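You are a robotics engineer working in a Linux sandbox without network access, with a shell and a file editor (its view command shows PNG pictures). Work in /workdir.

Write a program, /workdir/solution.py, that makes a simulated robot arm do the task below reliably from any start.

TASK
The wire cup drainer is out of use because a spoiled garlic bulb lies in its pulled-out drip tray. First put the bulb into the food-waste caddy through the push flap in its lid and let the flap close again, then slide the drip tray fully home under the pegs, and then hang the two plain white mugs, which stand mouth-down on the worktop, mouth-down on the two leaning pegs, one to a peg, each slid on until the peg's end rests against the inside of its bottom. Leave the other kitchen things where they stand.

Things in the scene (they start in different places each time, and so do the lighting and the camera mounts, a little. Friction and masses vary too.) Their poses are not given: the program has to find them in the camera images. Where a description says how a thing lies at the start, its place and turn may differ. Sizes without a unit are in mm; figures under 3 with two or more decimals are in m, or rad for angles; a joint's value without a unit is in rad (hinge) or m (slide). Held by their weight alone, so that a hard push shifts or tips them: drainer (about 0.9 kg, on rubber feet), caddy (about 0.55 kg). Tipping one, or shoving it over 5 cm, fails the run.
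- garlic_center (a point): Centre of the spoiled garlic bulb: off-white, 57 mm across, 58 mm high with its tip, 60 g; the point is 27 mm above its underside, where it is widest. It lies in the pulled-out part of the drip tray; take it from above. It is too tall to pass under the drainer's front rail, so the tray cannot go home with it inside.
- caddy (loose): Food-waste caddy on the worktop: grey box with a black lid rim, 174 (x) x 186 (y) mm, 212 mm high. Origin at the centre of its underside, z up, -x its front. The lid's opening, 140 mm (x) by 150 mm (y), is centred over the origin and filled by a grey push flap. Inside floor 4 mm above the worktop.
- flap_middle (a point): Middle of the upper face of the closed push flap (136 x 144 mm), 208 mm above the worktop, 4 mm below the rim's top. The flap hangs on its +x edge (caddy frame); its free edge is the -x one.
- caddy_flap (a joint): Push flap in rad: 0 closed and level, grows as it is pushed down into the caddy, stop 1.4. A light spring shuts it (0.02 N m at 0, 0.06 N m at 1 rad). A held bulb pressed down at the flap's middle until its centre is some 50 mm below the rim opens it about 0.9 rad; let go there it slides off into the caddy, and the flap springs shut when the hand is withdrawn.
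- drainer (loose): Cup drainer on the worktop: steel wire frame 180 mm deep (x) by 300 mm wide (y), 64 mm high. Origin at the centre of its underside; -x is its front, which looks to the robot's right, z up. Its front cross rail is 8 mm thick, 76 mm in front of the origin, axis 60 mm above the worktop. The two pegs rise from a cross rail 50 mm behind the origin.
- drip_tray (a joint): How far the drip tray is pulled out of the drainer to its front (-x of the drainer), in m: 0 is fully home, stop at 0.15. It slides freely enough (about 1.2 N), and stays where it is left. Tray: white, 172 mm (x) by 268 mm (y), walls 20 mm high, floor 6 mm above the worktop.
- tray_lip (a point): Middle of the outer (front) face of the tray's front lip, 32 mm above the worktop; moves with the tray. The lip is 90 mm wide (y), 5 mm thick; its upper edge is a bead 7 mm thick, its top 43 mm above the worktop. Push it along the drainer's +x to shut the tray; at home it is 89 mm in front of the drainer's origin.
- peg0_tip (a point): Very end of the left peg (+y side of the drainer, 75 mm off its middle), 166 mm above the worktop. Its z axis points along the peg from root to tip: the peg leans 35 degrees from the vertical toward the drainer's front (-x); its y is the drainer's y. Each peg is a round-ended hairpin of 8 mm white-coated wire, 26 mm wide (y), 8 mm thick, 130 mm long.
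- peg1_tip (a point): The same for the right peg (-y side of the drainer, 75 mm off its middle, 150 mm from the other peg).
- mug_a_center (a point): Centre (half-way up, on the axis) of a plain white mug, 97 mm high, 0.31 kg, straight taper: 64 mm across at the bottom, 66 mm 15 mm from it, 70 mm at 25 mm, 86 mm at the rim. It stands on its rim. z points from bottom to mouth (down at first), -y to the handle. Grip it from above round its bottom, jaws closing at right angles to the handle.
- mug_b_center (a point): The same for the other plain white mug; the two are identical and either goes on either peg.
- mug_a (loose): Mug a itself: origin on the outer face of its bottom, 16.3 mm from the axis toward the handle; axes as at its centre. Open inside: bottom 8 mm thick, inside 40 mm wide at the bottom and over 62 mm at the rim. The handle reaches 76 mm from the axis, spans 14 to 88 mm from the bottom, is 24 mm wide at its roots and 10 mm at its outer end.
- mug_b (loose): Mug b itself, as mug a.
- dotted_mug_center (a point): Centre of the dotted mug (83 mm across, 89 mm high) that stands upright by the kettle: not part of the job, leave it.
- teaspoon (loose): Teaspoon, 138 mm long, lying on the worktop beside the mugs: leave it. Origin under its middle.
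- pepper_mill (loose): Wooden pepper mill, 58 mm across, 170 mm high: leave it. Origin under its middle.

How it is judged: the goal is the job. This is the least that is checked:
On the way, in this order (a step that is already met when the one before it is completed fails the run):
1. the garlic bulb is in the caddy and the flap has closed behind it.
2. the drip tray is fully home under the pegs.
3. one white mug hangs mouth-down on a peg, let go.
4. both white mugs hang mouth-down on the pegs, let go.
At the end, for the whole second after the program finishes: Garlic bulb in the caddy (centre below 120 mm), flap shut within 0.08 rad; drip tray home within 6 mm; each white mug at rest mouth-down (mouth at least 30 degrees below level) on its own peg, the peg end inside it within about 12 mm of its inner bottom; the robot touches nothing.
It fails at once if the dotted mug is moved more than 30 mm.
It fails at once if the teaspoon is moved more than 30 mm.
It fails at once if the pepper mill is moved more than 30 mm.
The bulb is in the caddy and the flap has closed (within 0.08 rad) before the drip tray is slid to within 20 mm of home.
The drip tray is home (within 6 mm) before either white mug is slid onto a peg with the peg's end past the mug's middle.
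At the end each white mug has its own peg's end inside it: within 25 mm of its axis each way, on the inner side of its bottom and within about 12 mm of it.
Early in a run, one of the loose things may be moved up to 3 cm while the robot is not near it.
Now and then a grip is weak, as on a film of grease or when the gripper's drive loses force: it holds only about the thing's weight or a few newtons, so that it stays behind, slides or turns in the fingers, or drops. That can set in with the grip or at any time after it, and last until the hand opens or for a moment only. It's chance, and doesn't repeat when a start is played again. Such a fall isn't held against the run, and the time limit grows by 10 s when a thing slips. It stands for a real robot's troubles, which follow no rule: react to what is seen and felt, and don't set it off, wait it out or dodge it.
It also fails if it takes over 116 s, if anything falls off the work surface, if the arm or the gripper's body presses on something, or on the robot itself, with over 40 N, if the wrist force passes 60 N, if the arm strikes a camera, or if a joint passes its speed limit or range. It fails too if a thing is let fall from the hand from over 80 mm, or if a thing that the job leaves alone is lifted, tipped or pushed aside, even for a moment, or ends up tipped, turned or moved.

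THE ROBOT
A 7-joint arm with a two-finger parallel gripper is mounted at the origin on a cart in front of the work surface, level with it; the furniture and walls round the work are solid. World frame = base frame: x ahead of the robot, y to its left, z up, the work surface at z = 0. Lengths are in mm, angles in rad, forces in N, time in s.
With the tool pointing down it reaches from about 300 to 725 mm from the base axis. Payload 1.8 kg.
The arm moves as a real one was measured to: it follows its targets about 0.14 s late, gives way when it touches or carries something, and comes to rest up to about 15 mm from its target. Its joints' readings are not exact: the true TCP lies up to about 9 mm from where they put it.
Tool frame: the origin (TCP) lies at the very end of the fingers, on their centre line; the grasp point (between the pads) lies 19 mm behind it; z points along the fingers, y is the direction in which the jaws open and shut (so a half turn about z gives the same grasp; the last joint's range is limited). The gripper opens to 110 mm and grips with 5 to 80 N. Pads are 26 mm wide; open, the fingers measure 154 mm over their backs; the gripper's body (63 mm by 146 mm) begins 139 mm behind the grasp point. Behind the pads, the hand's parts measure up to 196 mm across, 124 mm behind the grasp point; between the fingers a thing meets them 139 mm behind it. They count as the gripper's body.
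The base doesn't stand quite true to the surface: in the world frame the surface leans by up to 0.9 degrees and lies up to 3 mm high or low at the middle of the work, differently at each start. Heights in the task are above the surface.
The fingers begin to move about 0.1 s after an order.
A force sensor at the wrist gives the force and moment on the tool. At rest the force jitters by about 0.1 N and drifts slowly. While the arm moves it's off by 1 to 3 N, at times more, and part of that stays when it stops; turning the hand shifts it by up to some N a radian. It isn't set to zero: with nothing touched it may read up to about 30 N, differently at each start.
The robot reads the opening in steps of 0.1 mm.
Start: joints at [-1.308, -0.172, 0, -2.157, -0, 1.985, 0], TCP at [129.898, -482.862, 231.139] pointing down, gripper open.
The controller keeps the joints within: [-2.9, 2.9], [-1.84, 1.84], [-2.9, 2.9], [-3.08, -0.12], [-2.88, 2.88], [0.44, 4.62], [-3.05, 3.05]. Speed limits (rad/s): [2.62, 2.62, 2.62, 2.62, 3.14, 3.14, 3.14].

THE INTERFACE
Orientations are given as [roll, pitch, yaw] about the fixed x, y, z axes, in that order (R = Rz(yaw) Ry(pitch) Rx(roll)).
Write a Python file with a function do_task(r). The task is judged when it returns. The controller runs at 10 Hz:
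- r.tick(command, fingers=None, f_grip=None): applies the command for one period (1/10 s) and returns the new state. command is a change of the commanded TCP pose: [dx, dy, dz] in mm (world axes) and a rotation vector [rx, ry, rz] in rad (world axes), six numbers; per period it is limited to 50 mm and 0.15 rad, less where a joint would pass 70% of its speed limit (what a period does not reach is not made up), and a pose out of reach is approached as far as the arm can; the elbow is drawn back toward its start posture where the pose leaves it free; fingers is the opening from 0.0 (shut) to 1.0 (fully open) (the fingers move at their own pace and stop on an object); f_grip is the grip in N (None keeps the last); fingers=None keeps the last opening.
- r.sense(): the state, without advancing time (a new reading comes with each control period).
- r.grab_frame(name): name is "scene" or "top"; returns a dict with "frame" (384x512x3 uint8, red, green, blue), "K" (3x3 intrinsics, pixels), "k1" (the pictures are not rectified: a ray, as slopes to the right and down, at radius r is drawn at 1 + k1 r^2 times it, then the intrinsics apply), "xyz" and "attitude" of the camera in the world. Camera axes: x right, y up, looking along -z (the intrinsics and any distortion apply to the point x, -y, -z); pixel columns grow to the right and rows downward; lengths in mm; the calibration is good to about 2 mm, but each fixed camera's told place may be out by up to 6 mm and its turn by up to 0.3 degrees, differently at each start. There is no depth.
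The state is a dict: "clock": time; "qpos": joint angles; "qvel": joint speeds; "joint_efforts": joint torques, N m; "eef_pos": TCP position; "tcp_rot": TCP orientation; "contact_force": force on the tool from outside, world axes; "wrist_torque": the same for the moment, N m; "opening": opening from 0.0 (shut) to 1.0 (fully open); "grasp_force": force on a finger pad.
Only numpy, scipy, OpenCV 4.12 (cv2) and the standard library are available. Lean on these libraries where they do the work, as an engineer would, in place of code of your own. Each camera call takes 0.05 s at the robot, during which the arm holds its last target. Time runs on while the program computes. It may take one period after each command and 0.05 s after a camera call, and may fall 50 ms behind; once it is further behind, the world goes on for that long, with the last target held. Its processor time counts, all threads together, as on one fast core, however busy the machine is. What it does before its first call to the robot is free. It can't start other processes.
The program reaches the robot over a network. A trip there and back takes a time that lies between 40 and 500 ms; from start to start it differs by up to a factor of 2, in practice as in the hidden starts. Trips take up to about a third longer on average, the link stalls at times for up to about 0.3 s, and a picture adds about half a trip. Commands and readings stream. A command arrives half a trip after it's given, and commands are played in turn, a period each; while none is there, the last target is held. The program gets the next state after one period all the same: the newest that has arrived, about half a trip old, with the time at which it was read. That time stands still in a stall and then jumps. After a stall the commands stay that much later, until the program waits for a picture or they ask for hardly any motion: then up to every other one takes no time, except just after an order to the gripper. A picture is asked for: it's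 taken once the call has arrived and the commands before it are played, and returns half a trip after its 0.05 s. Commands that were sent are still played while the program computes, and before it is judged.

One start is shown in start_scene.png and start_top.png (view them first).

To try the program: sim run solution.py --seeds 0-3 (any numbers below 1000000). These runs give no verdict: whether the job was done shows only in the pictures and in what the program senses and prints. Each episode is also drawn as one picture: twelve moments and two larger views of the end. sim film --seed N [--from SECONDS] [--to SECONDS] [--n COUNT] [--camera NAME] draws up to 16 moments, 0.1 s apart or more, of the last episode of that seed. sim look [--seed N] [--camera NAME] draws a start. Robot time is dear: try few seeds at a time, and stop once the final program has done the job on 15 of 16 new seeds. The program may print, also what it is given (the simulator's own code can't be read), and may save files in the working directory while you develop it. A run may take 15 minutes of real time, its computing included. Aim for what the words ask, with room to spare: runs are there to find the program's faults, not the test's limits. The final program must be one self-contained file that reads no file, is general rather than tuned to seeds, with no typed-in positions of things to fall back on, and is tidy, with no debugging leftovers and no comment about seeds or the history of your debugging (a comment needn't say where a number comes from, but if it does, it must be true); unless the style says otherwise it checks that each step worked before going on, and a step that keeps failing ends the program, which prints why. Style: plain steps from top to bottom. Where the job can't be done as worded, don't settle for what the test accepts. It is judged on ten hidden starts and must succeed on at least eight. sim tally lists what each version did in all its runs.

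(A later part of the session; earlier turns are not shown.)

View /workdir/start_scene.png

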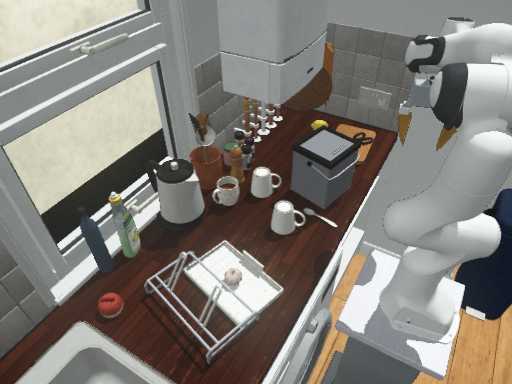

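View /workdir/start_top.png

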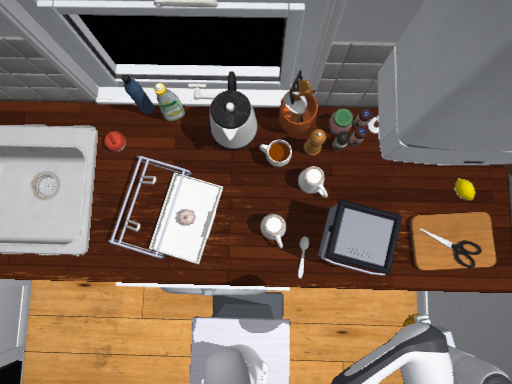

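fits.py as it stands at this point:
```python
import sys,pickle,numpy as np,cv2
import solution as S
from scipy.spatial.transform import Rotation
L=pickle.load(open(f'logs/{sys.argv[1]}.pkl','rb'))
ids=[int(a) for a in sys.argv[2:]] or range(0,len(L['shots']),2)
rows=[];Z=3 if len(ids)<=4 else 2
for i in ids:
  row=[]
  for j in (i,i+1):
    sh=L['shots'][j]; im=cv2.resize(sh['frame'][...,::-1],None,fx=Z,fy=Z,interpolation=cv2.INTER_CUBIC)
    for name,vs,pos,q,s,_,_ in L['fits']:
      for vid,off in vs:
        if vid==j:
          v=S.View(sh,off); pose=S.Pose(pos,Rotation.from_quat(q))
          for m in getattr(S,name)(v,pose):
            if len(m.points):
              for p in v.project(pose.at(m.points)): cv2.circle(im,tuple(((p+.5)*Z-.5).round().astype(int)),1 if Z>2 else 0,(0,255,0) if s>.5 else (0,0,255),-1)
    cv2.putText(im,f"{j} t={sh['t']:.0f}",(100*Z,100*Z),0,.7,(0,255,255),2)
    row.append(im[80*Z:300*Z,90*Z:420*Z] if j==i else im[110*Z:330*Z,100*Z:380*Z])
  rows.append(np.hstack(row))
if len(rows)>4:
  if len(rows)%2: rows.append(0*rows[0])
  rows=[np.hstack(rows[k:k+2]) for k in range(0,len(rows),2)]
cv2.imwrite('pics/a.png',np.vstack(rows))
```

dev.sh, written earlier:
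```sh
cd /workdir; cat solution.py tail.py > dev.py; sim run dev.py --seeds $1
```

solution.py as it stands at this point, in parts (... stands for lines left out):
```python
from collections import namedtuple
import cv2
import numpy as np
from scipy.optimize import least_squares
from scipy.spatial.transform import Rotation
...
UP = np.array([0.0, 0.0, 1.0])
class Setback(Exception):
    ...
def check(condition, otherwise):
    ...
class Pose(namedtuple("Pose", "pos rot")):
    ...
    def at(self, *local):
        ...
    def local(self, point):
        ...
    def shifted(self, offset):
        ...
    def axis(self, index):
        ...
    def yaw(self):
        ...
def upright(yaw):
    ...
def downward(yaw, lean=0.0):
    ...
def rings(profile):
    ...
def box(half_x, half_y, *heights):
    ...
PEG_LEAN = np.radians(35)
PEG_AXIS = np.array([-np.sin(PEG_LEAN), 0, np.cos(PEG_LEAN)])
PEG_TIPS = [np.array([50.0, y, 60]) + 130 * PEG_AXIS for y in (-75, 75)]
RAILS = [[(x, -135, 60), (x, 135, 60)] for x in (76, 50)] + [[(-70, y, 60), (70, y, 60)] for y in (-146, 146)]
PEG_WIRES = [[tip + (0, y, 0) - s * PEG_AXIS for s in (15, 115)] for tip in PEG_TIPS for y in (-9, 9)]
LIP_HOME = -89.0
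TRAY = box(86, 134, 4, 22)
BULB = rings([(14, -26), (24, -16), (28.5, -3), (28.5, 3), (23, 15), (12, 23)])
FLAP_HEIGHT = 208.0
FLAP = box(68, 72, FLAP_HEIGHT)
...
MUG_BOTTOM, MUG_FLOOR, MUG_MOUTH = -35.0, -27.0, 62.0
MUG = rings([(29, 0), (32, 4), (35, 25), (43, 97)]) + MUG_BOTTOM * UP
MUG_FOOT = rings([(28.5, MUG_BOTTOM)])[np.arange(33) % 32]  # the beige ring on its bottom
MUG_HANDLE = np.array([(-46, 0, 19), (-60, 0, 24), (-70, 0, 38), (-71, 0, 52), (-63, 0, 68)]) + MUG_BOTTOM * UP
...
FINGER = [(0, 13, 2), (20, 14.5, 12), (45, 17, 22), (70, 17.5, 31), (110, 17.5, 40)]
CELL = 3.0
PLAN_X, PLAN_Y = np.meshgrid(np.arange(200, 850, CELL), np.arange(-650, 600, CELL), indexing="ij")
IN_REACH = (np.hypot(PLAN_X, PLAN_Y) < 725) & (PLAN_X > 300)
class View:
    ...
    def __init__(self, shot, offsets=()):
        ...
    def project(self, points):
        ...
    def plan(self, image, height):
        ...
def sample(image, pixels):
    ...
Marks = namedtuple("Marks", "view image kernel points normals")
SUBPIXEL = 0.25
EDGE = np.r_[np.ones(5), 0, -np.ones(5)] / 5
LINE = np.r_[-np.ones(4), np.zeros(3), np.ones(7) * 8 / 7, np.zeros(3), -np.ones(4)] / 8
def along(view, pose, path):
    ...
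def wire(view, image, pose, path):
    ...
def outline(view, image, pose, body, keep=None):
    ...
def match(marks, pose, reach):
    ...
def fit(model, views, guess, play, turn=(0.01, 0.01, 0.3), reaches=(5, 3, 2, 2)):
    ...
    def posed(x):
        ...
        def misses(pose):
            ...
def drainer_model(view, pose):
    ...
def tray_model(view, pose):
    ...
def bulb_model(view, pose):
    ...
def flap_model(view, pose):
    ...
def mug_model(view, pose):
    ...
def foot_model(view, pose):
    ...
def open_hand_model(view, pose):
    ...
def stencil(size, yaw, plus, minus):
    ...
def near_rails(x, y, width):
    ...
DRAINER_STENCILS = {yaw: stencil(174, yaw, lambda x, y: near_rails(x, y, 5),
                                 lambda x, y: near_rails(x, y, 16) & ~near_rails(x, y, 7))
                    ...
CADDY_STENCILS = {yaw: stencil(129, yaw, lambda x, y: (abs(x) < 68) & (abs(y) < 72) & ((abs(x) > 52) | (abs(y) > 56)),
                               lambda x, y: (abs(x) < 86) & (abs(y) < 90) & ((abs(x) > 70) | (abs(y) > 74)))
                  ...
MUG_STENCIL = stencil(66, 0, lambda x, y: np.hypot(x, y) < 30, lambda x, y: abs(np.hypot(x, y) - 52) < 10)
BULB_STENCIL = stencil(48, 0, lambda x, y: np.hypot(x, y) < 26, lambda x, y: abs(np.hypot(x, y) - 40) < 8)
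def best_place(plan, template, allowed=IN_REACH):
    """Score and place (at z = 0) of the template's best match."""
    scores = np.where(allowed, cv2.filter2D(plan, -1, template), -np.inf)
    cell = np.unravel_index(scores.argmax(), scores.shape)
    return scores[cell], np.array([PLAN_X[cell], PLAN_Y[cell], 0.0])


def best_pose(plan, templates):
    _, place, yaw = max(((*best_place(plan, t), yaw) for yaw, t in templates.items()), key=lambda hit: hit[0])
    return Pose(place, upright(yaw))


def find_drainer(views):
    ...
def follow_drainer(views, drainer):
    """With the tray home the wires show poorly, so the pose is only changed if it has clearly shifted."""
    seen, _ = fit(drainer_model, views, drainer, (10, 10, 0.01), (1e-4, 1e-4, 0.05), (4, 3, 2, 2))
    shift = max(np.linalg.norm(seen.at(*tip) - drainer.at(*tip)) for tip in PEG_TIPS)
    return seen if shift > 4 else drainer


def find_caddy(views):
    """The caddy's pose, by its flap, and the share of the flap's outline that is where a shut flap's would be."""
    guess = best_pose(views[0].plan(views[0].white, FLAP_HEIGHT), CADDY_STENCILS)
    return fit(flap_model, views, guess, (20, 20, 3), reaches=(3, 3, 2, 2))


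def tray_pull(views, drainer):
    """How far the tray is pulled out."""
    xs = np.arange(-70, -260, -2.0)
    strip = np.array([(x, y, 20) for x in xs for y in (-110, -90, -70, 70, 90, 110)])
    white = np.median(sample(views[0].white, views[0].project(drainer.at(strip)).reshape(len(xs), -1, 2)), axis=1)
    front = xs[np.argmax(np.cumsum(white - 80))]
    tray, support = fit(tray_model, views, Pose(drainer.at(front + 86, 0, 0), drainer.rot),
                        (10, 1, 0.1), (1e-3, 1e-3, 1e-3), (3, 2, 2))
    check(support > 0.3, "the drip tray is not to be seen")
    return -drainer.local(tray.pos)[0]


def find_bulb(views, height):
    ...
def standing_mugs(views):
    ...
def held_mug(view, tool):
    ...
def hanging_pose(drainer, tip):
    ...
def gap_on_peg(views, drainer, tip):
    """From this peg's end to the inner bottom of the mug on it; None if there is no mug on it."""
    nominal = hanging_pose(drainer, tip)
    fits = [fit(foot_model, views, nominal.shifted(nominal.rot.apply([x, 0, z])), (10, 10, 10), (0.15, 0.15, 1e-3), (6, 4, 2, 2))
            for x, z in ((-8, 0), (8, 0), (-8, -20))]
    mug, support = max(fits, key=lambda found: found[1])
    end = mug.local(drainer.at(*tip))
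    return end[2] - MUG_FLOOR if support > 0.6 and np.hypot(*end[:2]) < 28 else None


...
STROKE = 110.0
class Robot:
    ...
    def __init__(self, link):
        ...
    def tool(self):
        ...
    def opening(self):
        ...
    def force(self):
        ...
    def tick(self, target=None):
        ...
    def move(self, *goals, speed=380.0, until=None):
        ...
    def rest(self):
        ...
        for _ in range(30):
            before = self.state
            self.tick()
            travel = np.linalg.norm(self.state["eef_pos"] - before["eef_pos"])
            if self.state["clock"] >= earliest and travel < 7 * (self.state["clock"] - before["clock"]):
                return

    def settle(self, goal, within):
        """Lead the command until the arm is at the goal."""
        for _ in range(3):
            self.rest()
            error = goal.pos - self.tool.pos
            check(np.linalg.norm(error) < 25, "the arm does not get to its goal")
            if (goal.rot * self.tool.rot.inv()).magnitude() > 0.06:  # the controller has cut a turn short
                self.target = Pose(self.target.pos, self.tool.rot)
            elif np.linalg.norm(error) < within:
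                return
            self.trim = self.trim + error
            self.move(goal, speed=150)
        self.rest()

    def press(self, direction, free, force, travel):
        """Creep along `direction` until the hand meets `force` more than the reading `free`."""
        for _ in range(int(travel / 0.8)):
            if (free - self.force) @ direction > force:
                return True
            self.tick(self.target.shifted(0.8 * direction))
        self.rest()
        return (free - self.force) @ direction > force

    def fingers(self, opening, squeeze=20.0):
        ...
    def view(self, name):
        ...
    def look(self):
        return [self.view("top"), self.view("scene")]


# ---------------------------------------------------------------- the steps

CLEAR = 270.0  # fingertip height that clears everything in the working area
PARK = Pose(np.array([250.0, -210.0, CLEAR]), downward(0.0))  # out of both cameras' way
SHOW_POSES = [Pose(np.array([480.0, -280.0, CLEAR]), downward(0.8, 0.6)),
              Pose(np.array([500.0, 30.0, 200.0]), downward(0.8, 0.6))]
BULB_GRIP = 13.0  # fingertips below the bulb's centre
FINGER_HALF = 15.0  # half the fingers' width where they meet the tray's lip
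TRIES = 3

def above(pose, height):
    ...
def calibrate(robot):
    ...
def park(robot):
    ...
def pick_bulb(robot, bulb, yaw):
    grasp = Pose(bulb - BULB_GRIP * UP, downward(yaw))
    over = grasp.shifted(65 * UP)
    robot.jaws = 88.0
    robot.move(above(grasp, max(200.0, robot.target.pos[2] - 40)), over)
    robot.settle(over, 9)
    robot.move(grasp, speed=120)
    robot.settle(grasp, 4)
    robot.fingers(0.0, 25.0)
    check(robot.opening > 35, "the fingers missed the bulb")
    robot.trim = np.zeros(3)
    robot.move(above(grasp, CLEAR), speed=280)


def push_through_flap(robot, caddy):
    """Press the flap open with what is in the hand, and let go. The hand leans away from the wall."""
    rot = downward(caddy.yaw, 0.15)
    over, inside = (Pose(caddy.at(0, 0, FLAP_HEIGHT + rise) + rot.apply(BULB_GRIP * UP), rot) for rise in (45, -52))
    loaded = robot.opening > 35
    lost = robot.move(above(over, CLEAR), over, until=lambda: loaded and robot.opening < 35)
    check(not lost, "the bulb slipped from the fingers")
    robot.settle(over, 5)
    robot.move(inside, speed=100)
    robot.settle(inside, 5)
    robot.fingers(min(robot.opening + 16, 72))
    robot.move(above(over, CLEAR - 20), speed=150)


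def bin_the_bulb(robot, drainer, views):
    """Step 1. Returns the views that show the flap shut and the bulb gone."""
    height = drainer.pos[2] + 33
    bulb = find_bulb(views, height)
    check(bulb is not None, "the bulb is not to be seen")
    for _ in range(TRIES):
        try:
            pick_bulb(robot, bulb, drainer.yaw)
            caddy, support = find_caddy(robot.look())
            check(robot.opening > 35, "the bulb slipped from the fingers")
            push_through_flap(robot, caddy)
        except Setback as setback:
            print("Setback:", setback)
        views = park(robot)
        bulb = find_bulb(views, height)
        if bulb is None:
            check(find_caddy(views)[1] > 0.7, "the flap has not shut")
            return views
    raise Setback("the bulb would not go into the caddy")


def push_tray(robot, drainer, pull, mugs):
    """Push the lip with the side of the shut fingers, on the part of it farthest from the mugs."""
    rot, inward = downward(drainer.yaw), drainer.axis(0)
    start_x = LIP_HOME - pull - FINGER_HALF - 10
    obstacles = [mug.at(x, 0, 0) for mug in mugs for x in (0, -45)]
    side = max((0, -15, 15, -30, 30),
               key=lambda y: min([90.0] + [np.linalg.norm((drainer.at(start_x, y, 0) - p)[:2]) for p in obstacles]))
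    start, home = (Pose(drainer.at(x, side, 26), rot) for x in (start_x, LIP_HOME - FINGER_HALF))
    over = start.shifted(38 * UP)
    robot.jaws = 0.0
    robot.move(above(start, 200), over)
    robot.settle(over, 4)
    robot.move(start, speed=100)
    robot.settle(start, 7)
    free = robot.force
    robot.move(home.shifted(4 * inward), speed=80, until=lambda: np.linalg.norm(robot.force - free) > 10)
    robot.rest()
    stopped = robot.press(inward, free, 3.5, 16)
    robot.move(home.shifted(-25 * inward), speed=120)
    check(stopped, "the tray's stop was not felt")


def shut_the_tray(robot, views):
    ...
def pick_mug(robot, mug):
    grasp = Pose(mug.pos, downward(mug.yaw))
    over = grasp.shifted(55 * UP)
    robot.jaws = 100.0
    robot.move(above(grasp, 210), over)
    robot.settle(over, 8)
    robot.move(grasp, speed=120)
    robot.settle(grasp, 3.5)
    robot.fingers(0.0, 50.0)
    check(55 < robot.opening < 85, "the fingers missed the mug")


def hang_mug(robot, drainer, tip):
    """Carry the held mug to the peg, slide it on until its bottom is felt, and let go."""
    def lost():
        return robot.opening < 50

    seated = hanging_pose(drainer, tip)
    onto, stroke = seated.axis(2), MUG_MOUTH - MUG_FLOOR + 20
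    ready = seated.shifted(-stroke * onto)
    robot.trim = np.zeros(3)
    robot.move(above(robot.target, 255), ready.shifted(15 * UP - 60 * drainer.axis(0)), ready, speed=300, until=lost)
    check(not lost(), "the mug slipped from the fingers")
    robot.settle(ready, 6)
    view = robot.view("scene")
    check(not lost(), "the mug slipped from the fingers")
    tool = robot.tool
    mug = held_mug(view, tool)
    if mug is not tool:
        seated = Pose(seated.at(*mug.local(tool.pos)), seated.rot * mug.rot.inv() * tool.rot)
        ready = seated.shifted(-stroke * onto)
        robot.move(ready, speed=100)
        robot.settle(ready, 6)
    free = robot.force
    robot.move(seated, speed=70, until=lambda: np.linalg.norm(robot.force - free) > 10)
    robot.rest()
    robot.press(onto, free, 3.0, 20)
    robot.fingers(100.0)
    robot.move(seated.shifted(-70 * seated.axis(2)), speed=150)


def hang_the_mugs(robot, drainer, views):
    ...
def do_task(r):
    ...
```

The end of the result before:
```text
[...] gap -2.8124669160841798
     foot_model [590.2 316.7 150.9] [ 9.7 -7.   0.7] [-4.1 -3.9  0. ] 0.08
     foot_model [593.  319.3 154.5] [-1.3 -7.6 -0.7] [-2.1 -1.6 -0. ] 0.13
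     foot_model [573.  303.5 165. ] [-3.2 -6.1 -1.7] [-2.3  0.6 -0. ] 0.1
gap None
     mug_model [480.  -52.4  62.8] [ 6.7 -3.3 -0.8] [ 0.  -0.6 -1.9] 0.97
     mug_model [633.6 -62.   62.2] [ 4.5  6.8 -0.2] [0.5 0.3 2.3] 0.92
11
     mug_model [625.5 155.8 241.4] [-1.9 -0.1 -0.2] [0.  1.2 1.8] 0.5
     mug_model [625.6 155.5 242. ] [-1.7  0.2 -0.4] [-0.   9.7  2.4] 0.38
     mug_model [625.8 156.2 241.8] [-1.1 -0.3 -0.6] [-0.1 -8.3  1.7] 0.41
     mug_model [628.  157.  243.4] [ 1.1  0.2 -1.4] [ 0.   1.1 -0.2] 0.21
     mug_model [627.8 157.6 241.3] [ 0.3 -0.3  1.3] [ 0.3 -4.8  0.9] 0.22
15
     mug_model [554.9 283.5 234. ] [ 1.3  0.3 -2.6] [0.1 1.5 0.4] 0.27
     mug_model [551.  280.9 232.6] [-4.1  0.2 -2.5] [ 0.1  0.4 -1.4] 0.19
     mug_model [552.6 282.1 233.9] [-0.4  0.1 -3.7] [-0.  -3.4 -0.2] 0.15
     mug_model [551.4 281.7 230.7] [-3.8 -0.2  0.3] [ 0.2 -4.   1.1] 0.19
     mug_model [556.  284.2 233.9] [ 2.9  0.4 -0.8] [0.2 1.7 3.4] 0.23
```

```bash
cd /workdir; sed -i 's/for x, z in ((-8, 0), (8, 0), (-8, -20))\]/for x, z in ((-8, 0), (0, -20))]/' solution.py; rm logs/*.txt; mv logs/378.804.pkl logs/old0.pkl; time bash dev.sh 2-5; for f in logs/*.txt; do echo == $f; grep -v -e 'fit mug' -e 'fit foot' -e 'fit tray' -e 'fit bulb' $f | cut -c1-150; done
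```

```text
seed 2: ran (75.93 s, 1.34 s of it while the program computed)
  peaks (forces smoothed over 0.04 s; joint_speed as a share of its limit): {'wrist_N': 6.0, 'joint_speed': 0.38}
  printed:
    Done.
    log 360.606 t 74.5 []
seed 3: ran (24.87 s, 0.51 s of it while the program computed)
  peaks (forces smoothed over 0.04 s; joint_speed as a share of its limit): {'wrist_N': 3.07, 'joint_speed': 0.37}
  printed:
    Stopped: the flap has not shut
    log 357.996 t 23.4 []
seed 4: ran (80.96 s, 1.01 s of it while the program computed)
  peaks (forces smoothed over 0.04 s; joint_speed as a share of its limit): {'wrist_N': 6.03, 'joint_speed': 0.43}
  printed:
    Done.
    log 393.051 t 79.5 []
seed 5: ran (79.78 s, 1.08 s of it while the program computed)
  peaks (forces smoothed over 0.04 s; joint_speed as a share of its limit): {'wrist_N': 6.69, 'joint_speed': 0.4}
  printed:
    Done.
    log 355.223 t 78.3 []
seed 2 drawn, picture: /workdir/pics/film_18_2.png
seed 3 drawn, picture: /workdir/pics/film_18_3.png
seed 4 drawn, picture: /workdir/pics/film_18_4.png
seed 5 drawn, picture: /workdir/pics/film_18_5.png
4 run
== logs/355.223.txt
   0.0 > calibrate
   4.4     fit open_hand_model #0 [467.8 -279.0 265.0 yaw 45 tilt 33] 0.92 d=[-7.3  0.8  1.3]
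   4.4     fit open_hand_model #1 [478.4 -280.1 262.4 yaw 45 tilt 33] 0.83 d=[ 3.4 -0.3 -1.4]
   7.4     fit open_hand_model #2 [498.7 29.3 199.4 yaw 47 tilt 35] 1.00 d=[-6.  -1.4  2.1]
   7.4     fit open_hand_model #3 [502.7 31.3 198.1 yaw 47 tilt 35] 0.71 d=[-2.   0.6  0.8]
   7.4     fit drainer_model #0 [511.8 247.2 6.1 yaw 93 tilt 0] 0.96 d=[-0.2 -2.8  6.1]
   7.4   find_bulb = [575.5 100.8  37.6]
   7.4 > pick_bulb
  10.1   settle 0.6s err [ 0.6 -2.2  4.9] open 88.0 F [ 1.6 -6.2 -0.7]
  11.5   settle 0.6s err [ 1.2 -0.8  3.2] open 88.0 F [ 1.3 -6.1 -0.9]
  12.2   fingers 0.7s None tool [575.0 100.3 21.1 yaw 93 tilt 1] open 53.5 F [ 1.2 -6.2  0.7]
  14.2     fit flap_model #4 [468.6 -360.2 -2.3 yaw -8 tilt 1] 0.99 d=[-4.4  1.8 -2.3]
  14.2 > push_through_flap
  18.4   settle 1.6s err [-0.7  1.2 -1.2] open 51.0 F [ 0.8 -5.7 -1.6]
  20.1   settle 0.5s err [-0.5  1.  -3.4] open 51.0 F [ 0.1 -5.6 -1. ]
  20.8   fingers 0.7s None tool [474.3 -363.9 144.6 yaw -8 tilt 8] open 67.0 F [ 0.1 -5.9 -0.5]
  21.8 > park
  23.7   find_bulb = None
  23.7     fit flap_model #6 [468.4 -360.0 -2.2 yaw -8 tilt 1] 0.97 d=[-1.6  2.  -2.2]
  23.7     fit drainer_model #6 [511.8 247.2 6.2 yaw 93 tilt 0] 0.96 d=[-0.2 -2.8  6.2]
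  23.7   tray_pull = 132.32
  23.7 > push_tray
  28.2   settle 1.5s err [-3.3  1.4  0.8] open 0.5 F [ 1.4 -6.1 -1. ]
  29.5   settle 0.7s err [ 0.7  1.1 -5.9] open 0.5 F [ 1.1 -6.4 -0.8]
  34.7   press 2.5s True tool [515.6 149.5 40.0 yaw 93 tilt 0] dF [ 0.6 -3.7  0.4] open 0.5 F [  1.7 -10.1  -0.4]
  35.3 > park
  38.9     fit drainer_model #8 [512.0 246.5 6.2 yaw 93 tilt 0] 0.73 d=[ 0.2 -0.7 -0. ]
  38.9   tray_pull = -0.69
  38.9 > pick_mug
  41.0   settle 0.5s err [ 0.2 -0.7  5.8] open 100.0 F [ 0.9 -6.1 -0.7]
  43.0   settle 1.3s err [ 1.6 -0.3  1.9] open 100.0 F [ 0.7 -5.6 -0.9]
  43.6   fingers 0.6s None tool [471.2 -93.6 61.3 yaw -7 tilt 1] open 65.7 F [-1.4 -5.5  5.2]
  43.6 > hang_mug
  48.4   settle 1.5s err [-2.8  1.8 -1.9] open 65.4 F [ 1.1 -7.  -4. ]
  48.7   held_mug = [593.3 187.9 245.7 yaw 94 tilt 26]
  52.9   press 1.9s True tool [593.3 238.6 146.9 yaw 93 tilt 26] dF [-1.  -1.9  3.2] open 65.4 F [ 0.1 -8.7 -0.5]
  53.6   fingers 0.7s None tool [594.0 243.8 145.8 yaw 93 tilt 26] open 100.0 F [ 1.1 -6.6 -1.2]
  54.4 > park
  57.7     fit drainer_model #11 [511.9 246.4 6.2 yaw 93 tilt 0] 0.63 d=[ 0.1 -0.8 -0. ]
  57.7   gap_on_peg = -2.40
  57.7 > pick_mug
  60.0   settle 0.5s err [-0.2 -3.2  7.1] open 100.0 F [ 0.5 -5.8 -0.6]
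  62.9   settle 2.2s err [-2.5  1.9  1.1] open 100.0 F [ 1.  -5.7 -0.9]
  63.5   fingers 0.6s None tool [595.4 -133.9 60.2 yaw -16 tilt 0] open 66.4 F [ 0.9 -5.7 -2.7]
  63.5 > hang_mug
  68.7   settle 1.8s err [-0.8 -2.4  2.2] open 66.3 F [ 1.2 -6.7 -4.7]
  69.1   held_mug = [441.7 184.3 244.3 yaw 94 tilt 26]
  73.7   press 2.3s True tool [434.7 236.0 145.5 yaw 92 tilt 26] dF [-0.1 -1.7  3. ] open 66.3 F [ 0.7 -8.3 -1.9]
  74.4   fingers 0.7s None tool [435.0 241.1 146.2 yaw 93 tilt 26] open 100.0 F [ 1.3 -6.8 -1.5]
  75.2 > park
  78.3     fit drainer_model #14 [511.8 246.7 6.2 yaw 93 tilt 0] 0.61 d=[-0.  -0.5  0. ]
  78.3   gap_on_peg = -2.73
== logs/357.996.txt
   0.0 > calibrate
   4.3     fit open_hand_model #0 [473.3 -281.4 262.6 yaw 45 tilt 33] 1.00 d=[-1.7 -1.6 -1.2]
   4.3     fit open_hand_model #1 [475.7 -280.0 260.8 yaw 45 tilt 33] 0.98 d=[ 0.6 -0.2 -2.9]
   7.5     fit open_hand_model #2 [500.7 24.8 196.1 yaw 47 tilt 35] 0.97 d=[-3.9 -5.9 -1.2]
   7.5     fit open_hand_model #3 [502.6 29.0 195.3 yaw 46 tilt 35] 0.94 d=[-2.  -1.7 -2. ]
   7.5     fit drainer_model #0 [507.5 213.1 2.1 yaw 67 tilt 1] 0.95 d=[ 1.5 -0.9  2.1]
   7.5   find_bulb = [475.5  86.1  34.1]
   7.5 > pick_bulb
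   9.7   settle 0.5s err [ 2.3 -1.2  6.7] open 88.0 F [ 1.9 -0.6  0.6]
  11.2   settle 0.6s err [ 1.9 -0.9  2. ] open 88.0 F [ 1.7 -0.2  0. ]
  11.8   fingers 0.6s None tool [474.0 86.4 18.9 yaw 67 tilt 1] open 52.9 F [ 1.5 -0.4  1. ]
  13.8     fit flap_model #4 [359.5 -393.5 -5.2 yaw -15 tilt 0] 1.00 d=[ 0.5 -1.5 -5.2]
  13.8 > push_through_flap
  17.8   settle 1.8s err [-0.7  0.9 -3.2] open 52.9 F [ 2.3  0.2 -0.6]
  19.7   settle 0.7s err [-0.7  1.3 -4.5] open 52.9 F [ 1.3  0.3 -0.3]
  20.5   fingers 0.8s None tool [363.2 -395.6 143.0 yaw -16 tilt 8] open 68.8 F [1.1 0.4 0.4]
  21.5 > park
  23.4   find_bulb = None
  23.4     fit flap_model #6 [402.0 103.8 4.0 yaw -25 tilt 0] 0.34 d=[-2.  -2.2  4. ]
== logs/360.606.txt
   0.0 > calibrate
   4.3     fit open_hand_model #0 [476.8 -275.3 264.0 yaw 45 tilt 33] 1.00 d=[1.8 4.5 0.2]
   4.3     fit open_hand_model #1 [471.2 -276.2 250.8 yaw 45 tilt 33] 0.96 d=[ -3.8   3.7 -12.9]
   7.5     fit open_hand_model #2 [505.7 30.9 193.1 yaw 47 tilt 35] 0.97 d=[ 1.2  0.2 -4.3]
   7.5     fit open_hand_model #3 [497.8 35.7 188.7 yaw 46 tilt 35] 0.80 d=[-6.8  5.  -8.7]
   7.5     fit drainer_model #0 [593.3 253.8 9.1 yaw 70 tilt 0] 0.97 d=[-2.7 -2.2  9.1]
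   7.5   find_bulb = [531.2 123.7  41. ]
   7.5 > pick_bulb
   9.8   settle 0.6s err [ 1.3 -2.3  7.9] open 88.0 F [-0.6 -1.3 -6.7]
  11.1   settle 0.5s err [ 1.8 -1.1  2.8] open 88.0 F [-0.9 -1.3 -6.3]
  11.7   fingers 0.6s None tool [530.1 123.7 24.7 yaw 71 tilt 1] open 52.8 F [-1.2 -1.4 -3.4]
  13.6     fit flap_model #4 [406.0 -376.8 -5.0 yaw -21 tilt 0] 1.00 d=[-1.   0.2 -5. ]
  13.6 > push_through_flap
  17.5   settle 1.4s err [-0.6  0.9 -2.1] open 52.8 F [-0.3 -1.4 -7.7]
  19.3   settle 0.6s err [-0.6  0.9 -3.9] open 52.8 F [-0.8 -1.  -6.8]
  20.0   fingers 0.7s None tool [410.5 -379.5 142.5 yaw -21 tilt 8] open 68.7 F [-0.7 -1.2 -6.2]
  21.0 > park
  22.8   find_bulb = None
  22.8     fit flap_model #6 [405.5 -376.8 -4.7 yaw -21 tilt 1] 0.97 d=[-1.5  0.2 -4.7]
  22.8     fit drainer_model #6 [593.3 253.8 9.1 yaw 70 tilt 0] 0.97 d=[-2.7 -2.2  9.1]
  22.8   tray_pull = 131.15
  22.8 > push_tray
  27.9   settle 2.3s err [-3.3  0.2 -0.2] open 0.5 F [-0.5 -1.4 -6.3]
  30.1   settle 1.6s err [ 2.4  0.3 -1.7] open 0.5 F [-0.9 -1.5 -6.4]
  34.6   press 1.7s True tool [556.5 157.5 35.1 yaw 71 tilt 0] dF [-1.4 -3.4  0.7] open 0.5 F [-2.2 -4.9 -5.7]
  35.2 > park
  38.4     fit drainer_model #8 [593.8 255.5 9.1 yaw 70 tilt 0] 0.84 d=[0.5 1.6 0. ]
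  38.4   tray_pull = 0.55
  38.4 > pick_mug
  40.2   settle 0.5s err [1.3 2.8 5.7] open 100.0 F [-0.1 -1.4 -6.5]
  41.5   settle 0.5s err [2.1 0.5 1.7] open 100.0 F [-0.3 -1.4 -6.8]
  42.0   fingers 0.5s None tool [441.1 -144.0 58.5 yaw 20 tilt 1] open 68.8 F [-0.3 -1.3 -7.9]
  42.0 > hang_mug
  46.0   settle 1.7s err [-1.6  0.8 -4. ] open 68.8 F [-0.8 -1.3 -9.7]
  46.4   held_mug = [644.4 168.8 249.9 yaw 71 tilt 26]
  50.9   press 2.2s True tool [664.5 218.5 146.8 yaw 71 tilt 26] dF [-1.1 -1.4  2.8] open 68.8 F [-1.6 -2.5 -7.2]
  51.6   fingers 0.7s None tool [666.9 223.5 148.6 yaw 71 tilt 26] open 100.0 F [-0.6 -1.6 -6.4]
  52.4 > park
  55.0     fit drainer_model #11 [594.1 255.4 9.1 yaw 70 tilt 0] 0.74 d=[0.8 1.6 0. ]
  55.0   gap_on_peg = -3.80
  55.0 > pick_mug
  58.5   settle 1.6s err [-3.6  3.7  0.1] open 100.0 F [-0.4 -1.2 -6.4]
  61.5   settle 2.3s err [0.7 0.8 0.1] open 100.0 F [-0.2 -1.6 -6.5]
  62.0   fingers 0.5s None tool [615.3 -141.3 61.0 yaw 26 tilt 1] open 68.6 F [-1.  -1.3 -5.6]
  62.0 > hang_mug
  66.1   settle 1.7s err [ 1.4 -4.  -0.7] open 68.6 F [-0.7 -0.9 -9.9]
  66.5   held_mug = [500.1 223.6 248.3 yaw 71 tilt 27]
  70.5   press 1.7s True tool [520.6 270.2 147.3 yaw 70 tilt 26] dF [-1.5 -1.6  2.7] open 68.6 F [-2.2 -2.9 -6.8]
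  71.1   fingers 0.7s None tool [522.4 274.0 148.0 yaw 70 tilt 26] open 100.0 F [-0.7 -1.5 -6.6]
  72.0 > park
  74.5     fit drainer_model #14 [593.9 255.4 9.1 yaw 70 tilt 0] 0.69 d=[0.7 1.6 0. ]
  74.5   gap_on_peg = -3.15
== logs/393.051.txt
   0.0 > calibrate
   4.4     fit open_hand_model #0 [466.0 -274.7 260.2 yaw 45 tilt 33] 0.88 d=[-9.   5.1 -3.5]
   4.4     fit open_hand_model #1 [472.2 -281.3 260.9 yaw 45 tilt 33] 0.87 d=[-2.8 -1.5 -2.9]
   7.7     fit open_hand_model #2 [496.8 31.6 189.8 yaw 46 tilt 35] 1.00 d=[-7.8  0.9 -7.5]
   7.7     fit open_hand_model #3 [498.6 28.2 196.0 yaw 47 tilt 35] 0.88 d=[-5.9 -2.5 -1.3]
   7.7     fit drainer_model #0 [597.1 265.6 3.5 yaw 65 tilt 1] 0.95 d=[-1.9  0.6  3.5]
   7.7   find_bulb = [606.6 119.3  35.5]
   7.7 > pick_bulb
  10.9   settle 1.4s err [-4.8  4.2 -0.5] open 88.0 F [-4.5 -0.1 -1.6]
  14.1   settle 2.4s err [-0.2  0.7  0.7] open 88.0 F [-4.   0.1 -1.6]
  14.8   fingers 0.7s None tool [606.9 118.7 21.7 yaw 65 tilt 1] open 51.7 F [-4.2 -0.2 -1.1]
  16.9     fit flap_model #4 [493.0 -409.2 5.8 yaw -16 tilt 1] 0.99 d=[-4.   0.8  5.8]
  16.9 > push_through_flap
  20.8   settle 1.7s err [-2.  -0.3 -2.5] open 51.7 F [-5.1 -0.9 -2.4]
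  22.6   settle 0.6s err [-2.1  1.2 -2.9] open 51.7 F [-5.7 -0.5 -1.6]
  23.3   fingers 0.7s None tool [501.4 -410.2 152.2 yaw -15 tilt 8] open 67.7 F [-5.6 -0.4 -1.2]
  24.2 > park
  26.3   find_bulb = None
  26.3     fit flap_model #6 [492.4 -408.9 6.0 yaw -16 tilt 1] 0.99 d=[-1.6  1.1  6. ]
  26.3     fit drainer_model #6 [597.1 265.7 3.5 yaw 65 tilt 1] 0.95 d=[-1.9  0.7  3.5]
  26.3   tray_pull = 118.13
  26.3 > push_tray
  30.1   settle 1.4s err [-3.6 -0.   1.5] open 0.5 F [-4.5 -0.2 -1.6]
  31.3   settle 0.6s err [ 0.1  0.2 -5.6] open 0.5 F [-4.3 -0.3 -1.8]
  36.3   press 2.5s True tool [554.0 174.2 37.3 yaw 66 tilt 1] dF [-2.4 -3.9  1.8] open 0.5 F [-6.7 -4.2  0. ]
  36.9 > park
  40.0     fit drainer_model #8 [597.8 265.3 3.5 yaw 65 tilt 1] 0.61 d=[ 0.7 -0.4 -0. ]
  40.0   tray_pull = 1.69
  40.0 > pick_mug
  42.0   settle 0.6s err [0.8 3.6 6.3] open 100.0 F [-4.5 -0.4 -1.3]
  44.1   settle 1.4s err [1.7 0.4 2. ] open 100.0 F [-4.3 -0.4 -2. ]
  44.7   fingers 0.6s None tool [466.3 -121.1 64.5 yaw 16 tilt 1] open 68.7 F [-4.3 -0.7 -3.6]
  44.7 > hang_mug
  49.2   settle 2.1s err [-1.3  0.5 -1.6] open 68.7 F [-4.7 -0.3 -5.3]
  49.6   held_mug = [643.3 179.8 244.7 yaw 66 tilt 26]
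  53.6   press 1.6s True tool [663.7 225.4 144.3 yaw 66 tilt 25] dF [-1.3 -1.7  2.5] open 68.7 F [-5.5 -2.  -2.6]
  54.4   fingers 0.8s None tool [666.1 230.2 146.2 yaw 66 tilt 26] open 100.0 F [-4.4 -0.6 -1.7]
  55.2 > park
  58.0     fit drainer_model #11 [597.0 265.3 3.5 yaw 65 tilt 1] 0.49 d=[-0.1 -0.4  0. ]
  58.0   gap_on_peg = -2.94
  58.0 > pick_mug
  61.6   settle 1.7s err [-3.4  4.6  0.2] open 100.0 F [-4.5 -1.2 -1.5]
  64.7   settle 2.4s err [ 0.8  0.6 -0.2] open 100.0 F [-4.7 -0.8 -1.6]
  65.4   fingers 0.7s None tool [625.1 -130.1 62.9 yaw -23 tilt 1] open 69.2 F [-5.5 -0.4 -0.4]
  65.4 > hang_mug
  70.4   settle 1.9s err [-2.4 -3.8 -2.7] open 69.2 F [-4.3 -0.6 -4.2]
  70.9   held_mug = [507.5 246.8 245.8 yaw 66 tilt 27]
  75.1   press 1.8s True tool [527.0 288.8 143.5 yaw 65 tilt 26] dF [-1.3 -1.5  2.6] open 69.2 F [-5.8 -2.  -1.3]
  76.0   fingers 0.9s None tool [530.0 293.3 142.5 yaw 65 tilt 26] open 100.0 F [-4.7 -0.4 -1.6]
  76.8 > park
  79.5     fit drainer_model #14 [596.6 265.2 3.5 yaw 65 tilt 1] 0.51 d=[-0.5 -0.4  0. ]
  79.5   gap_on_peg = -1.47

real	4m14.116s
user	0m0.039s
sys	0m0.017s
```

```bash
cd /workdir; python3 fits.py 357.996 4 6
```

View /workdir/pics/a.png

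View /workdir/pics/film_18_5.png

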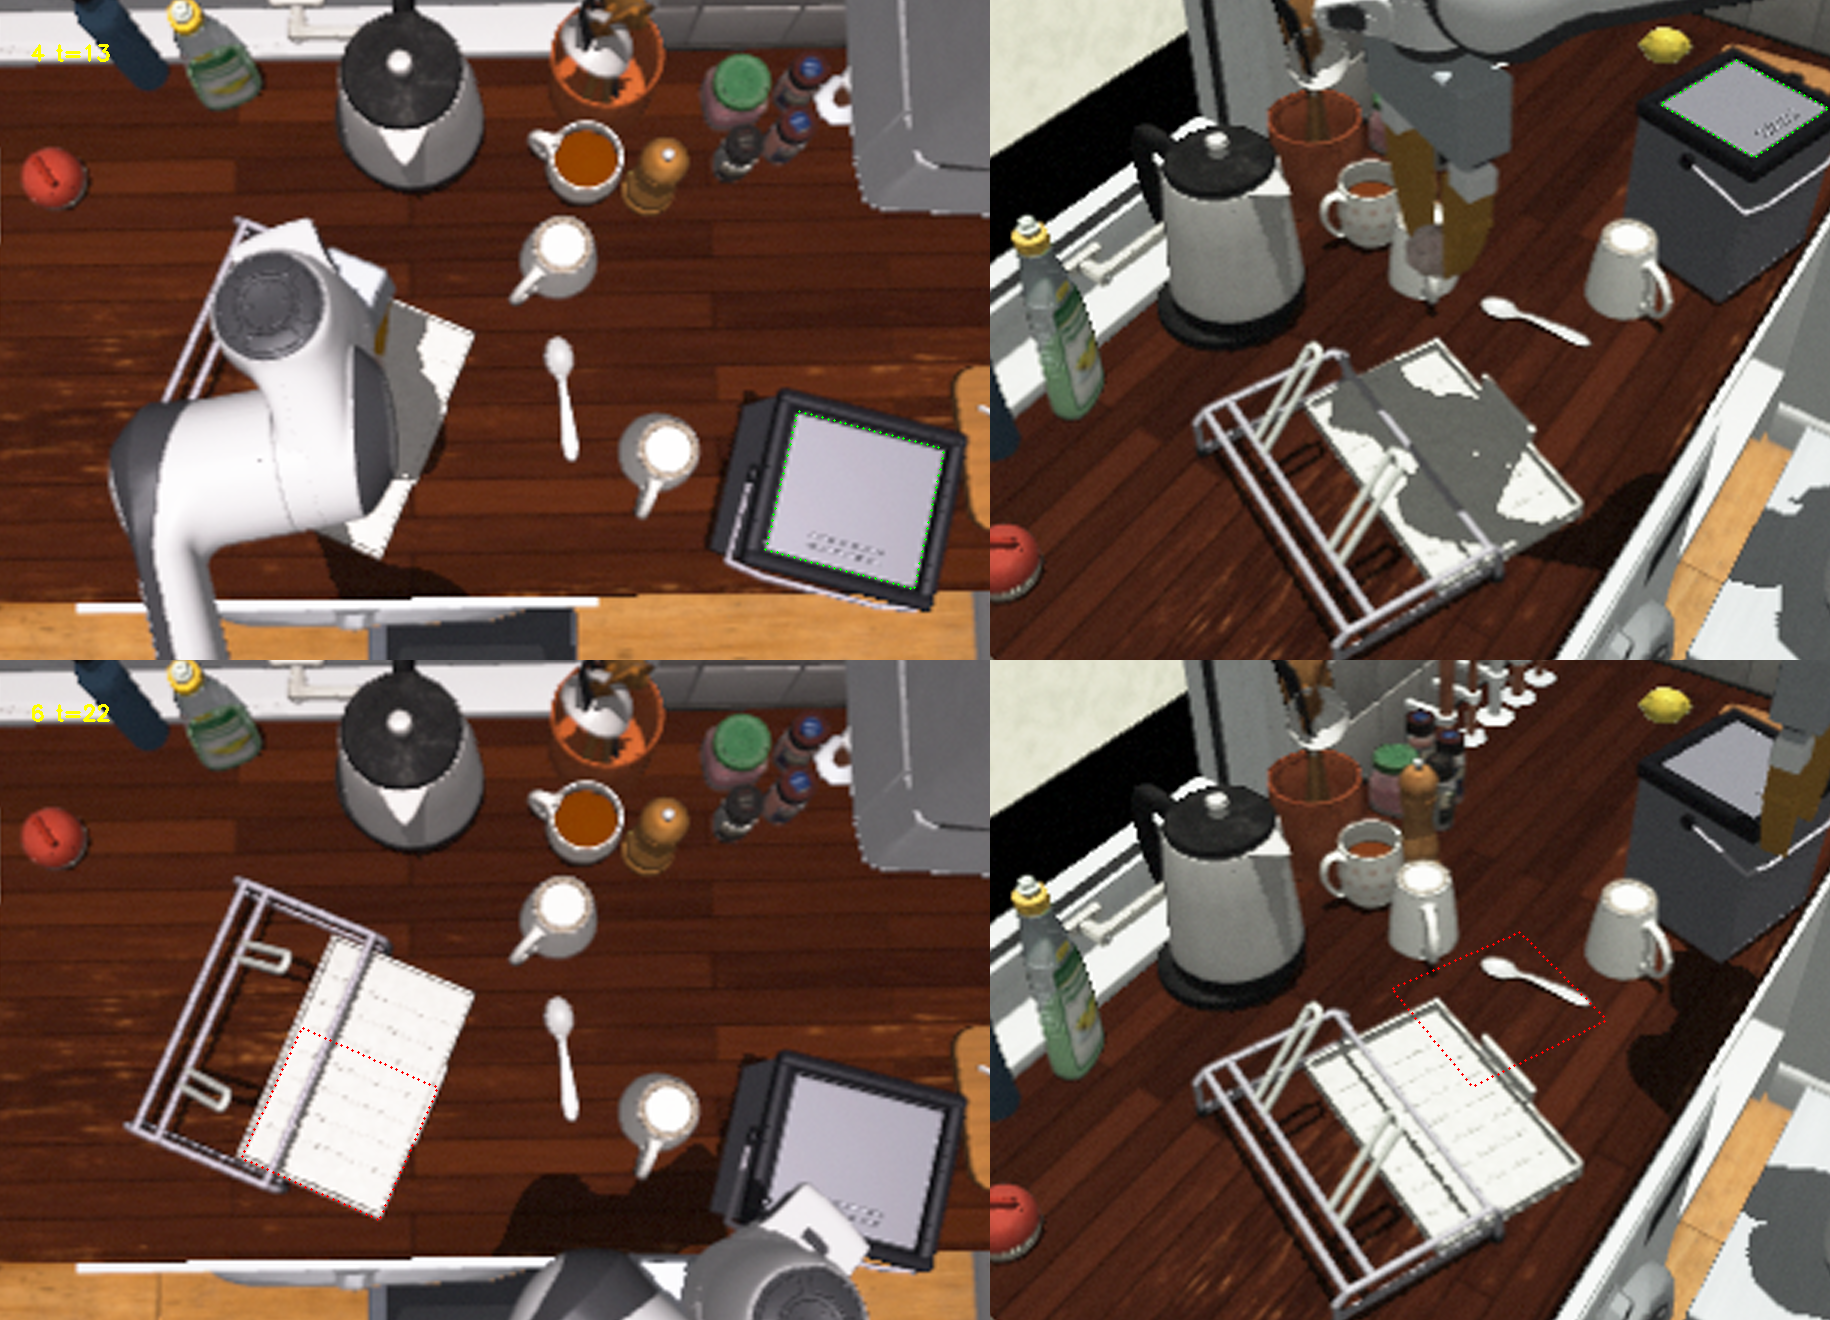

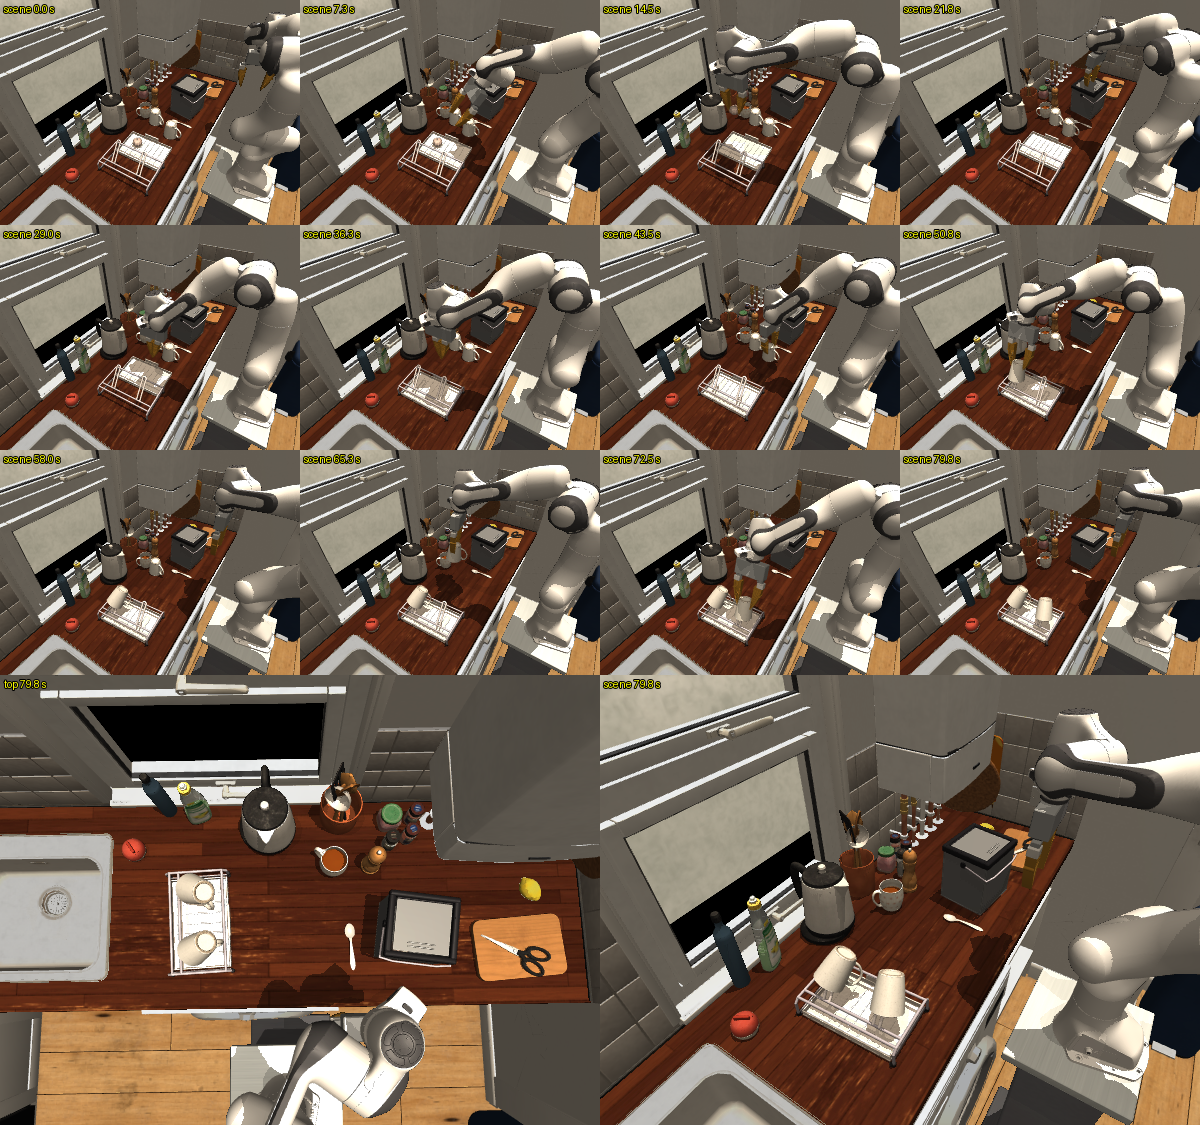

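```bash
cd /workdir; cat > ed.py <<'E'
class Ed:
    def __enter__(s): s.s=open('solution.py').read(); return s
    def __call__(s,a,b):
        assert s.s.count(a)==1,(s.s.count(a),a)
        s.s=s.s.replace(a,b)
    def between(s,a,b,new):
        i=s.s.index(a); j=s.s.index(b,i+1); s.s=s.s[:i]+new+s.s[j:]
    def __exit__(s,t,*a):
        if t is None: open('solution.py','w').write(s.s)
E
python3 - <<'E'
from ed import Ed
with Ed() as e:
    e("np.array([250.0, -210.0, CLEAR]), downward(0.0))","np.array([200.0, -260.0, CLEAR]), downward(-0.3))")
    e("def best_pose(plan, templates):","def best_pose(plan, templates, allowed=IN_REACH):")
    e("*best_place(plan, t), yaw)","*best_place(plan, t, allowed), yaw)")
    e.between("def find_caddy","def tray_pull",'''def find_caddy(views, drainer):
    apart = np.hypot(PLAN_X - drainer.pos[0], PLAN_Y - drainer.pos[1]) > 330
    guess = best_pose(views[0].plan(views[0].white, FLAP_HEIGHT), CADDY_STENCILS, IN_REACH & apart)
    caddy, support = fit(flap_model, views, guess, (20, 20, 3), reaches=(3, 3, 2, 2))
    check(support > 0.5, "the caddy is not to be seen")
    return caddy


def flap_shut(views, caddy):
    return fit(flap_model, views, caddy, (10, 10, 1), (0.002, 0.002, 0.1), (4, 3, 2))[1] > 0.75


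''')
    e("np.cumsum(white - 80)","np.cumsum(white - 60)")
    e.between("    def settle(","    def press(",'''    def settle(self, goal, across, height):
        """Lead the command until the arm is at the goal, within `across` sideways and `height` up or down."""
        for _ in range(3):
            self.rest()
            error = goal.pos - self.tool.pos
            check(np.linalg.norm(error) < 25, "the arm does not get to its goal")
            error *= np.repeat([np.hypot(*error[:2]) > across, abs(error[2]) > height], [2, 1])
            if (goal.rot * self.tool.rot.inv()).magnitude() > 0.06:  # the controller has cut a turn short
                self.target = Pose(self.target.pos, self.tool.rot)
            elif not error.any():
                return
            self.trim = self.trim + error
            self.move(goal, speed=150)
        self.rest()

''')
    e("settle(over, 9)","settle(over, 7, 15)"); e("settle(grasp, 4)","settle(grasp, 4, 4)")
    e("settle(over, 5)","settle(over, 4, 15)"); e("settle(inside, 5)","settle(inside, 5, 5)")
    e("settle(over, 4)\n","settle(over, 4, 15)\n"); e("settle(start, 7)","settle(start, 7, 5)")
    e("settle(over, 8)","settle(over, 6, 15)"); e("settle(grasp, 3.5)","settle(grasp, 3, 4)")
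    e.s=e.s.replace("settle(ready, 6)","settle(ready, 5, 8)")
    e("home.shifted(4 * inward)","home.shifted(7 * inward)"); e("3.5, 16)","3.5, 22)")
    e("robot.move(seated, speed=70","robot.move(seated.shifted(4 * onto), speed=70")
    e("caddy, support = find_caddy(robot.look())","caddy = find_caddy(robot.look(), drainer)")
    e('check(find_caddy(views)[1] > 0.7,','check(flap_shut(views, caddy),')
E
cat > sm.sh <<'E'
for n in "$@"; do echo == $n; grep -v -e 'fit mug' -e 'fit foot' -e 'fit tray' -e 'fit bulb' logs/$n.txt | cut -c1-150; done
E
cat > brief.py <<'E'
import glob,re,os,sys
for f in sorted(glob.glob('logs/*.txt'),key=os.path.getmtime)[-int(sys.argv[1]):]:
    t=open(f).read()
    g=lambda p:' '.join(re.findall(p,t))
    print(f[5:-4],'| hand',g(r'open_hand_model.*\] (\S+) d'),'| flap',g(r'flap_model.*\] (\S+) d'),'| dr',re.findall(r'drainer_model #\d+ (\[.*?\])',t)[0],'| pull',g(r'tray_pull = (\S+)'),'| grip',g(r'fingers.*open (\S+)'),'| press',g(r'press (\S+ \w)'),'| gap',g(r'gap_on_peg = (\S+)'))
E
time bash dev.sh 6-13 | grep -v drawn; python3 brief.py 8
```

```text
seed 6: ran (60.97 s, 0.91 s of it while the program computed)
  peaks (forces smoothed over 0.04 s; joint_speed as a share of its limit): {'wrist_N': 4.49, 'joint_speed': 0.39}
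  printed:
    Stopped: the tray would not go home
    log 378.287 t 59.5 []
seed 7: ran (98.57 s, 1.22 s of it while the program computed)
  peaks (forces smoothed over 0.04 s; joint_speed as a share of its limit): {'wrist_N': 6.0, 'joint_speed': 0.38}
  printed:
    Done.
    log 369.439 t 97.1 []
seed 8: ran (78.91 s, 1.16 s of it while the program computed)
  peaks (forces smoothed over 0.04 s; joint_speed as a share of its limit): {'wrist_N': 8.84, 'joint_speed': 0.37}
  printed:
    Done.
    log 361.290 t 77.3 []
seed 9: ran (83.18 s, 1.27 s of it while the program computed)
  peaks (forces smoothed over 0.04 s; joint_speed as a share of its limit): {'wrist_N': 52.38, 'joint_speed': 0.39}
  printed:
    Setback: the arm does not get to its goal
    Done.
    log 367.163 t 81.7 ['  39.9 ! pick_mug: the arm does not get to its goal']
seed 10: ran (72.71 s, 0.92 s of it while the program computed)
  peaks (forces smoothed over 0.04 s; joint_speed as a share of its limit): {'wrist_N': 5.1, 'joint_speed': 0.61}
  printed:
    Done.
    log 382.416 t 71.2 []
seed 11: ran (74.35 s, 1.12 s of it while the program computed)
  peaks (forces smoothed over 0.04 s; joint_speed as a share of its limit): {'wrist_N': 5.37, 'joint_speed': 0.39}
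  printed:
    Done.
    log 347.363 t 72.9 []
seed 12: ran (78.83 s, 1.11 s of it while the program computed)
  peaks (forces smoothed over 0.04 s; joint_speed as a share of its limit): {'wrist_N': 5.83, 'joint_speed': 0.46}
  printed:
    Done.
    log 344.946 t 77.4 []
seed 13: ran (34.37 s, 0.59 s of it while the program computed)
  peaks (forces smoothed over 0.04 s; joint_speed as a share of its limit): {'wrist_N': 13.19, 'joint_speed': 0.38}
  printed:
    Setback: the fingers missed the bulb
    Stopped: the drainer is not to be seen
    log 391.167 t 32.7 ['  29.1 ! pick_bulb: the fingers missed the bulb']
8 run
378.287 | hand 1.00 0.85 0.89 0.88 | flap 0.72 1.00 | dr [466.6 365.1 7.1 yaw 88 tilt 0] | pull 141.74 8.02 8.08 21.35 | grip 49.4 65.4 | press 1.7s T 0.5s T 0.0s T | gap 
361.290 | hand 0.87 0.80 0.90 0.92 | flap 0.88 0.99 | dr [544.5 313.8 5.9 yaw 82 tilt 0] | pull 138.50 -0.94 | grip 51.2 67.1 68.1 99.9 68.5 100.0 | press 1.2s T 1.7s T 0.0s T | gap -1.92 -3.20
367.163 | hand 0.92 0.96 0.86 1.00 | flap 1.00 1.00 | dr [506.4 370.2 -0.0 yaw 81 tilt 1] | pull 130.72 -1.16 | grip 53.9 69.9 99.9 68.5 100.0 69.5 100.0 | press 1.6s T 1.4s T 1.7s T | gap None -0.81 -0.05
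369.439 | hand 0.87 0.49 1.00 0.90 | flap 0.80 0.81 | dr [584.4 254.0 10.6 yaw 82 tilt 1] | pull 119.20 8.76 6.86 4.36 | grip 51.6 67.6 71.4 99.9 70.1 99.9 | press 1.1s T 0.8s T 1.0s T 3.0s F 1.6s T | gap -2.08 -2.76
391.167 | hand 1.00 0.91 0.75 0.90 | flap 1.00 0.97 | dr [527.8 200.9 7.8 yaw 75 tilt 1] | pull  | grip 52.4 68.5 20.0 | press  | gap 
382.416 | hand 0.87 0.76 0.97 0.84 | flap 0.76 1.00 | dr [612.7 296.3 8.5 yaw 39 tilt 1] | pull 127.80 0.49 | grip 53.6 69.5 68.4 100.0 69.1 99.9 | press 1.3s T 1.0s T 1.6s T | gap -2.71 -2.42
347.363 | hand 0.77 0.85 0.97 0.83 | flap 1.00 1.00 | dr [591.6 218.2 -1.0 yaw 61 tilt 0] | pull 118.19 0.26 | grip 53.2 69.2 68.2 100.0 69.5 100.0 | press 1.2s T 1.1s T 1.4s T | gap -1.47 -1.86
344.946 | hand 0.95 0.93 0.83 0.80 | flap 0.99 0.99 | dr [587.0 313.2 1.9 yaw 77 tilt 1] | pull 114.54 0.02 | grip 53.5 69.5 68.1 100.0 68.7 99.9 | press 1.9s T 1.2s T 1.4s T | gap -1.78 -2.73

real	8m9.150s
user	0m0.040s
sys	0m0.008s
```

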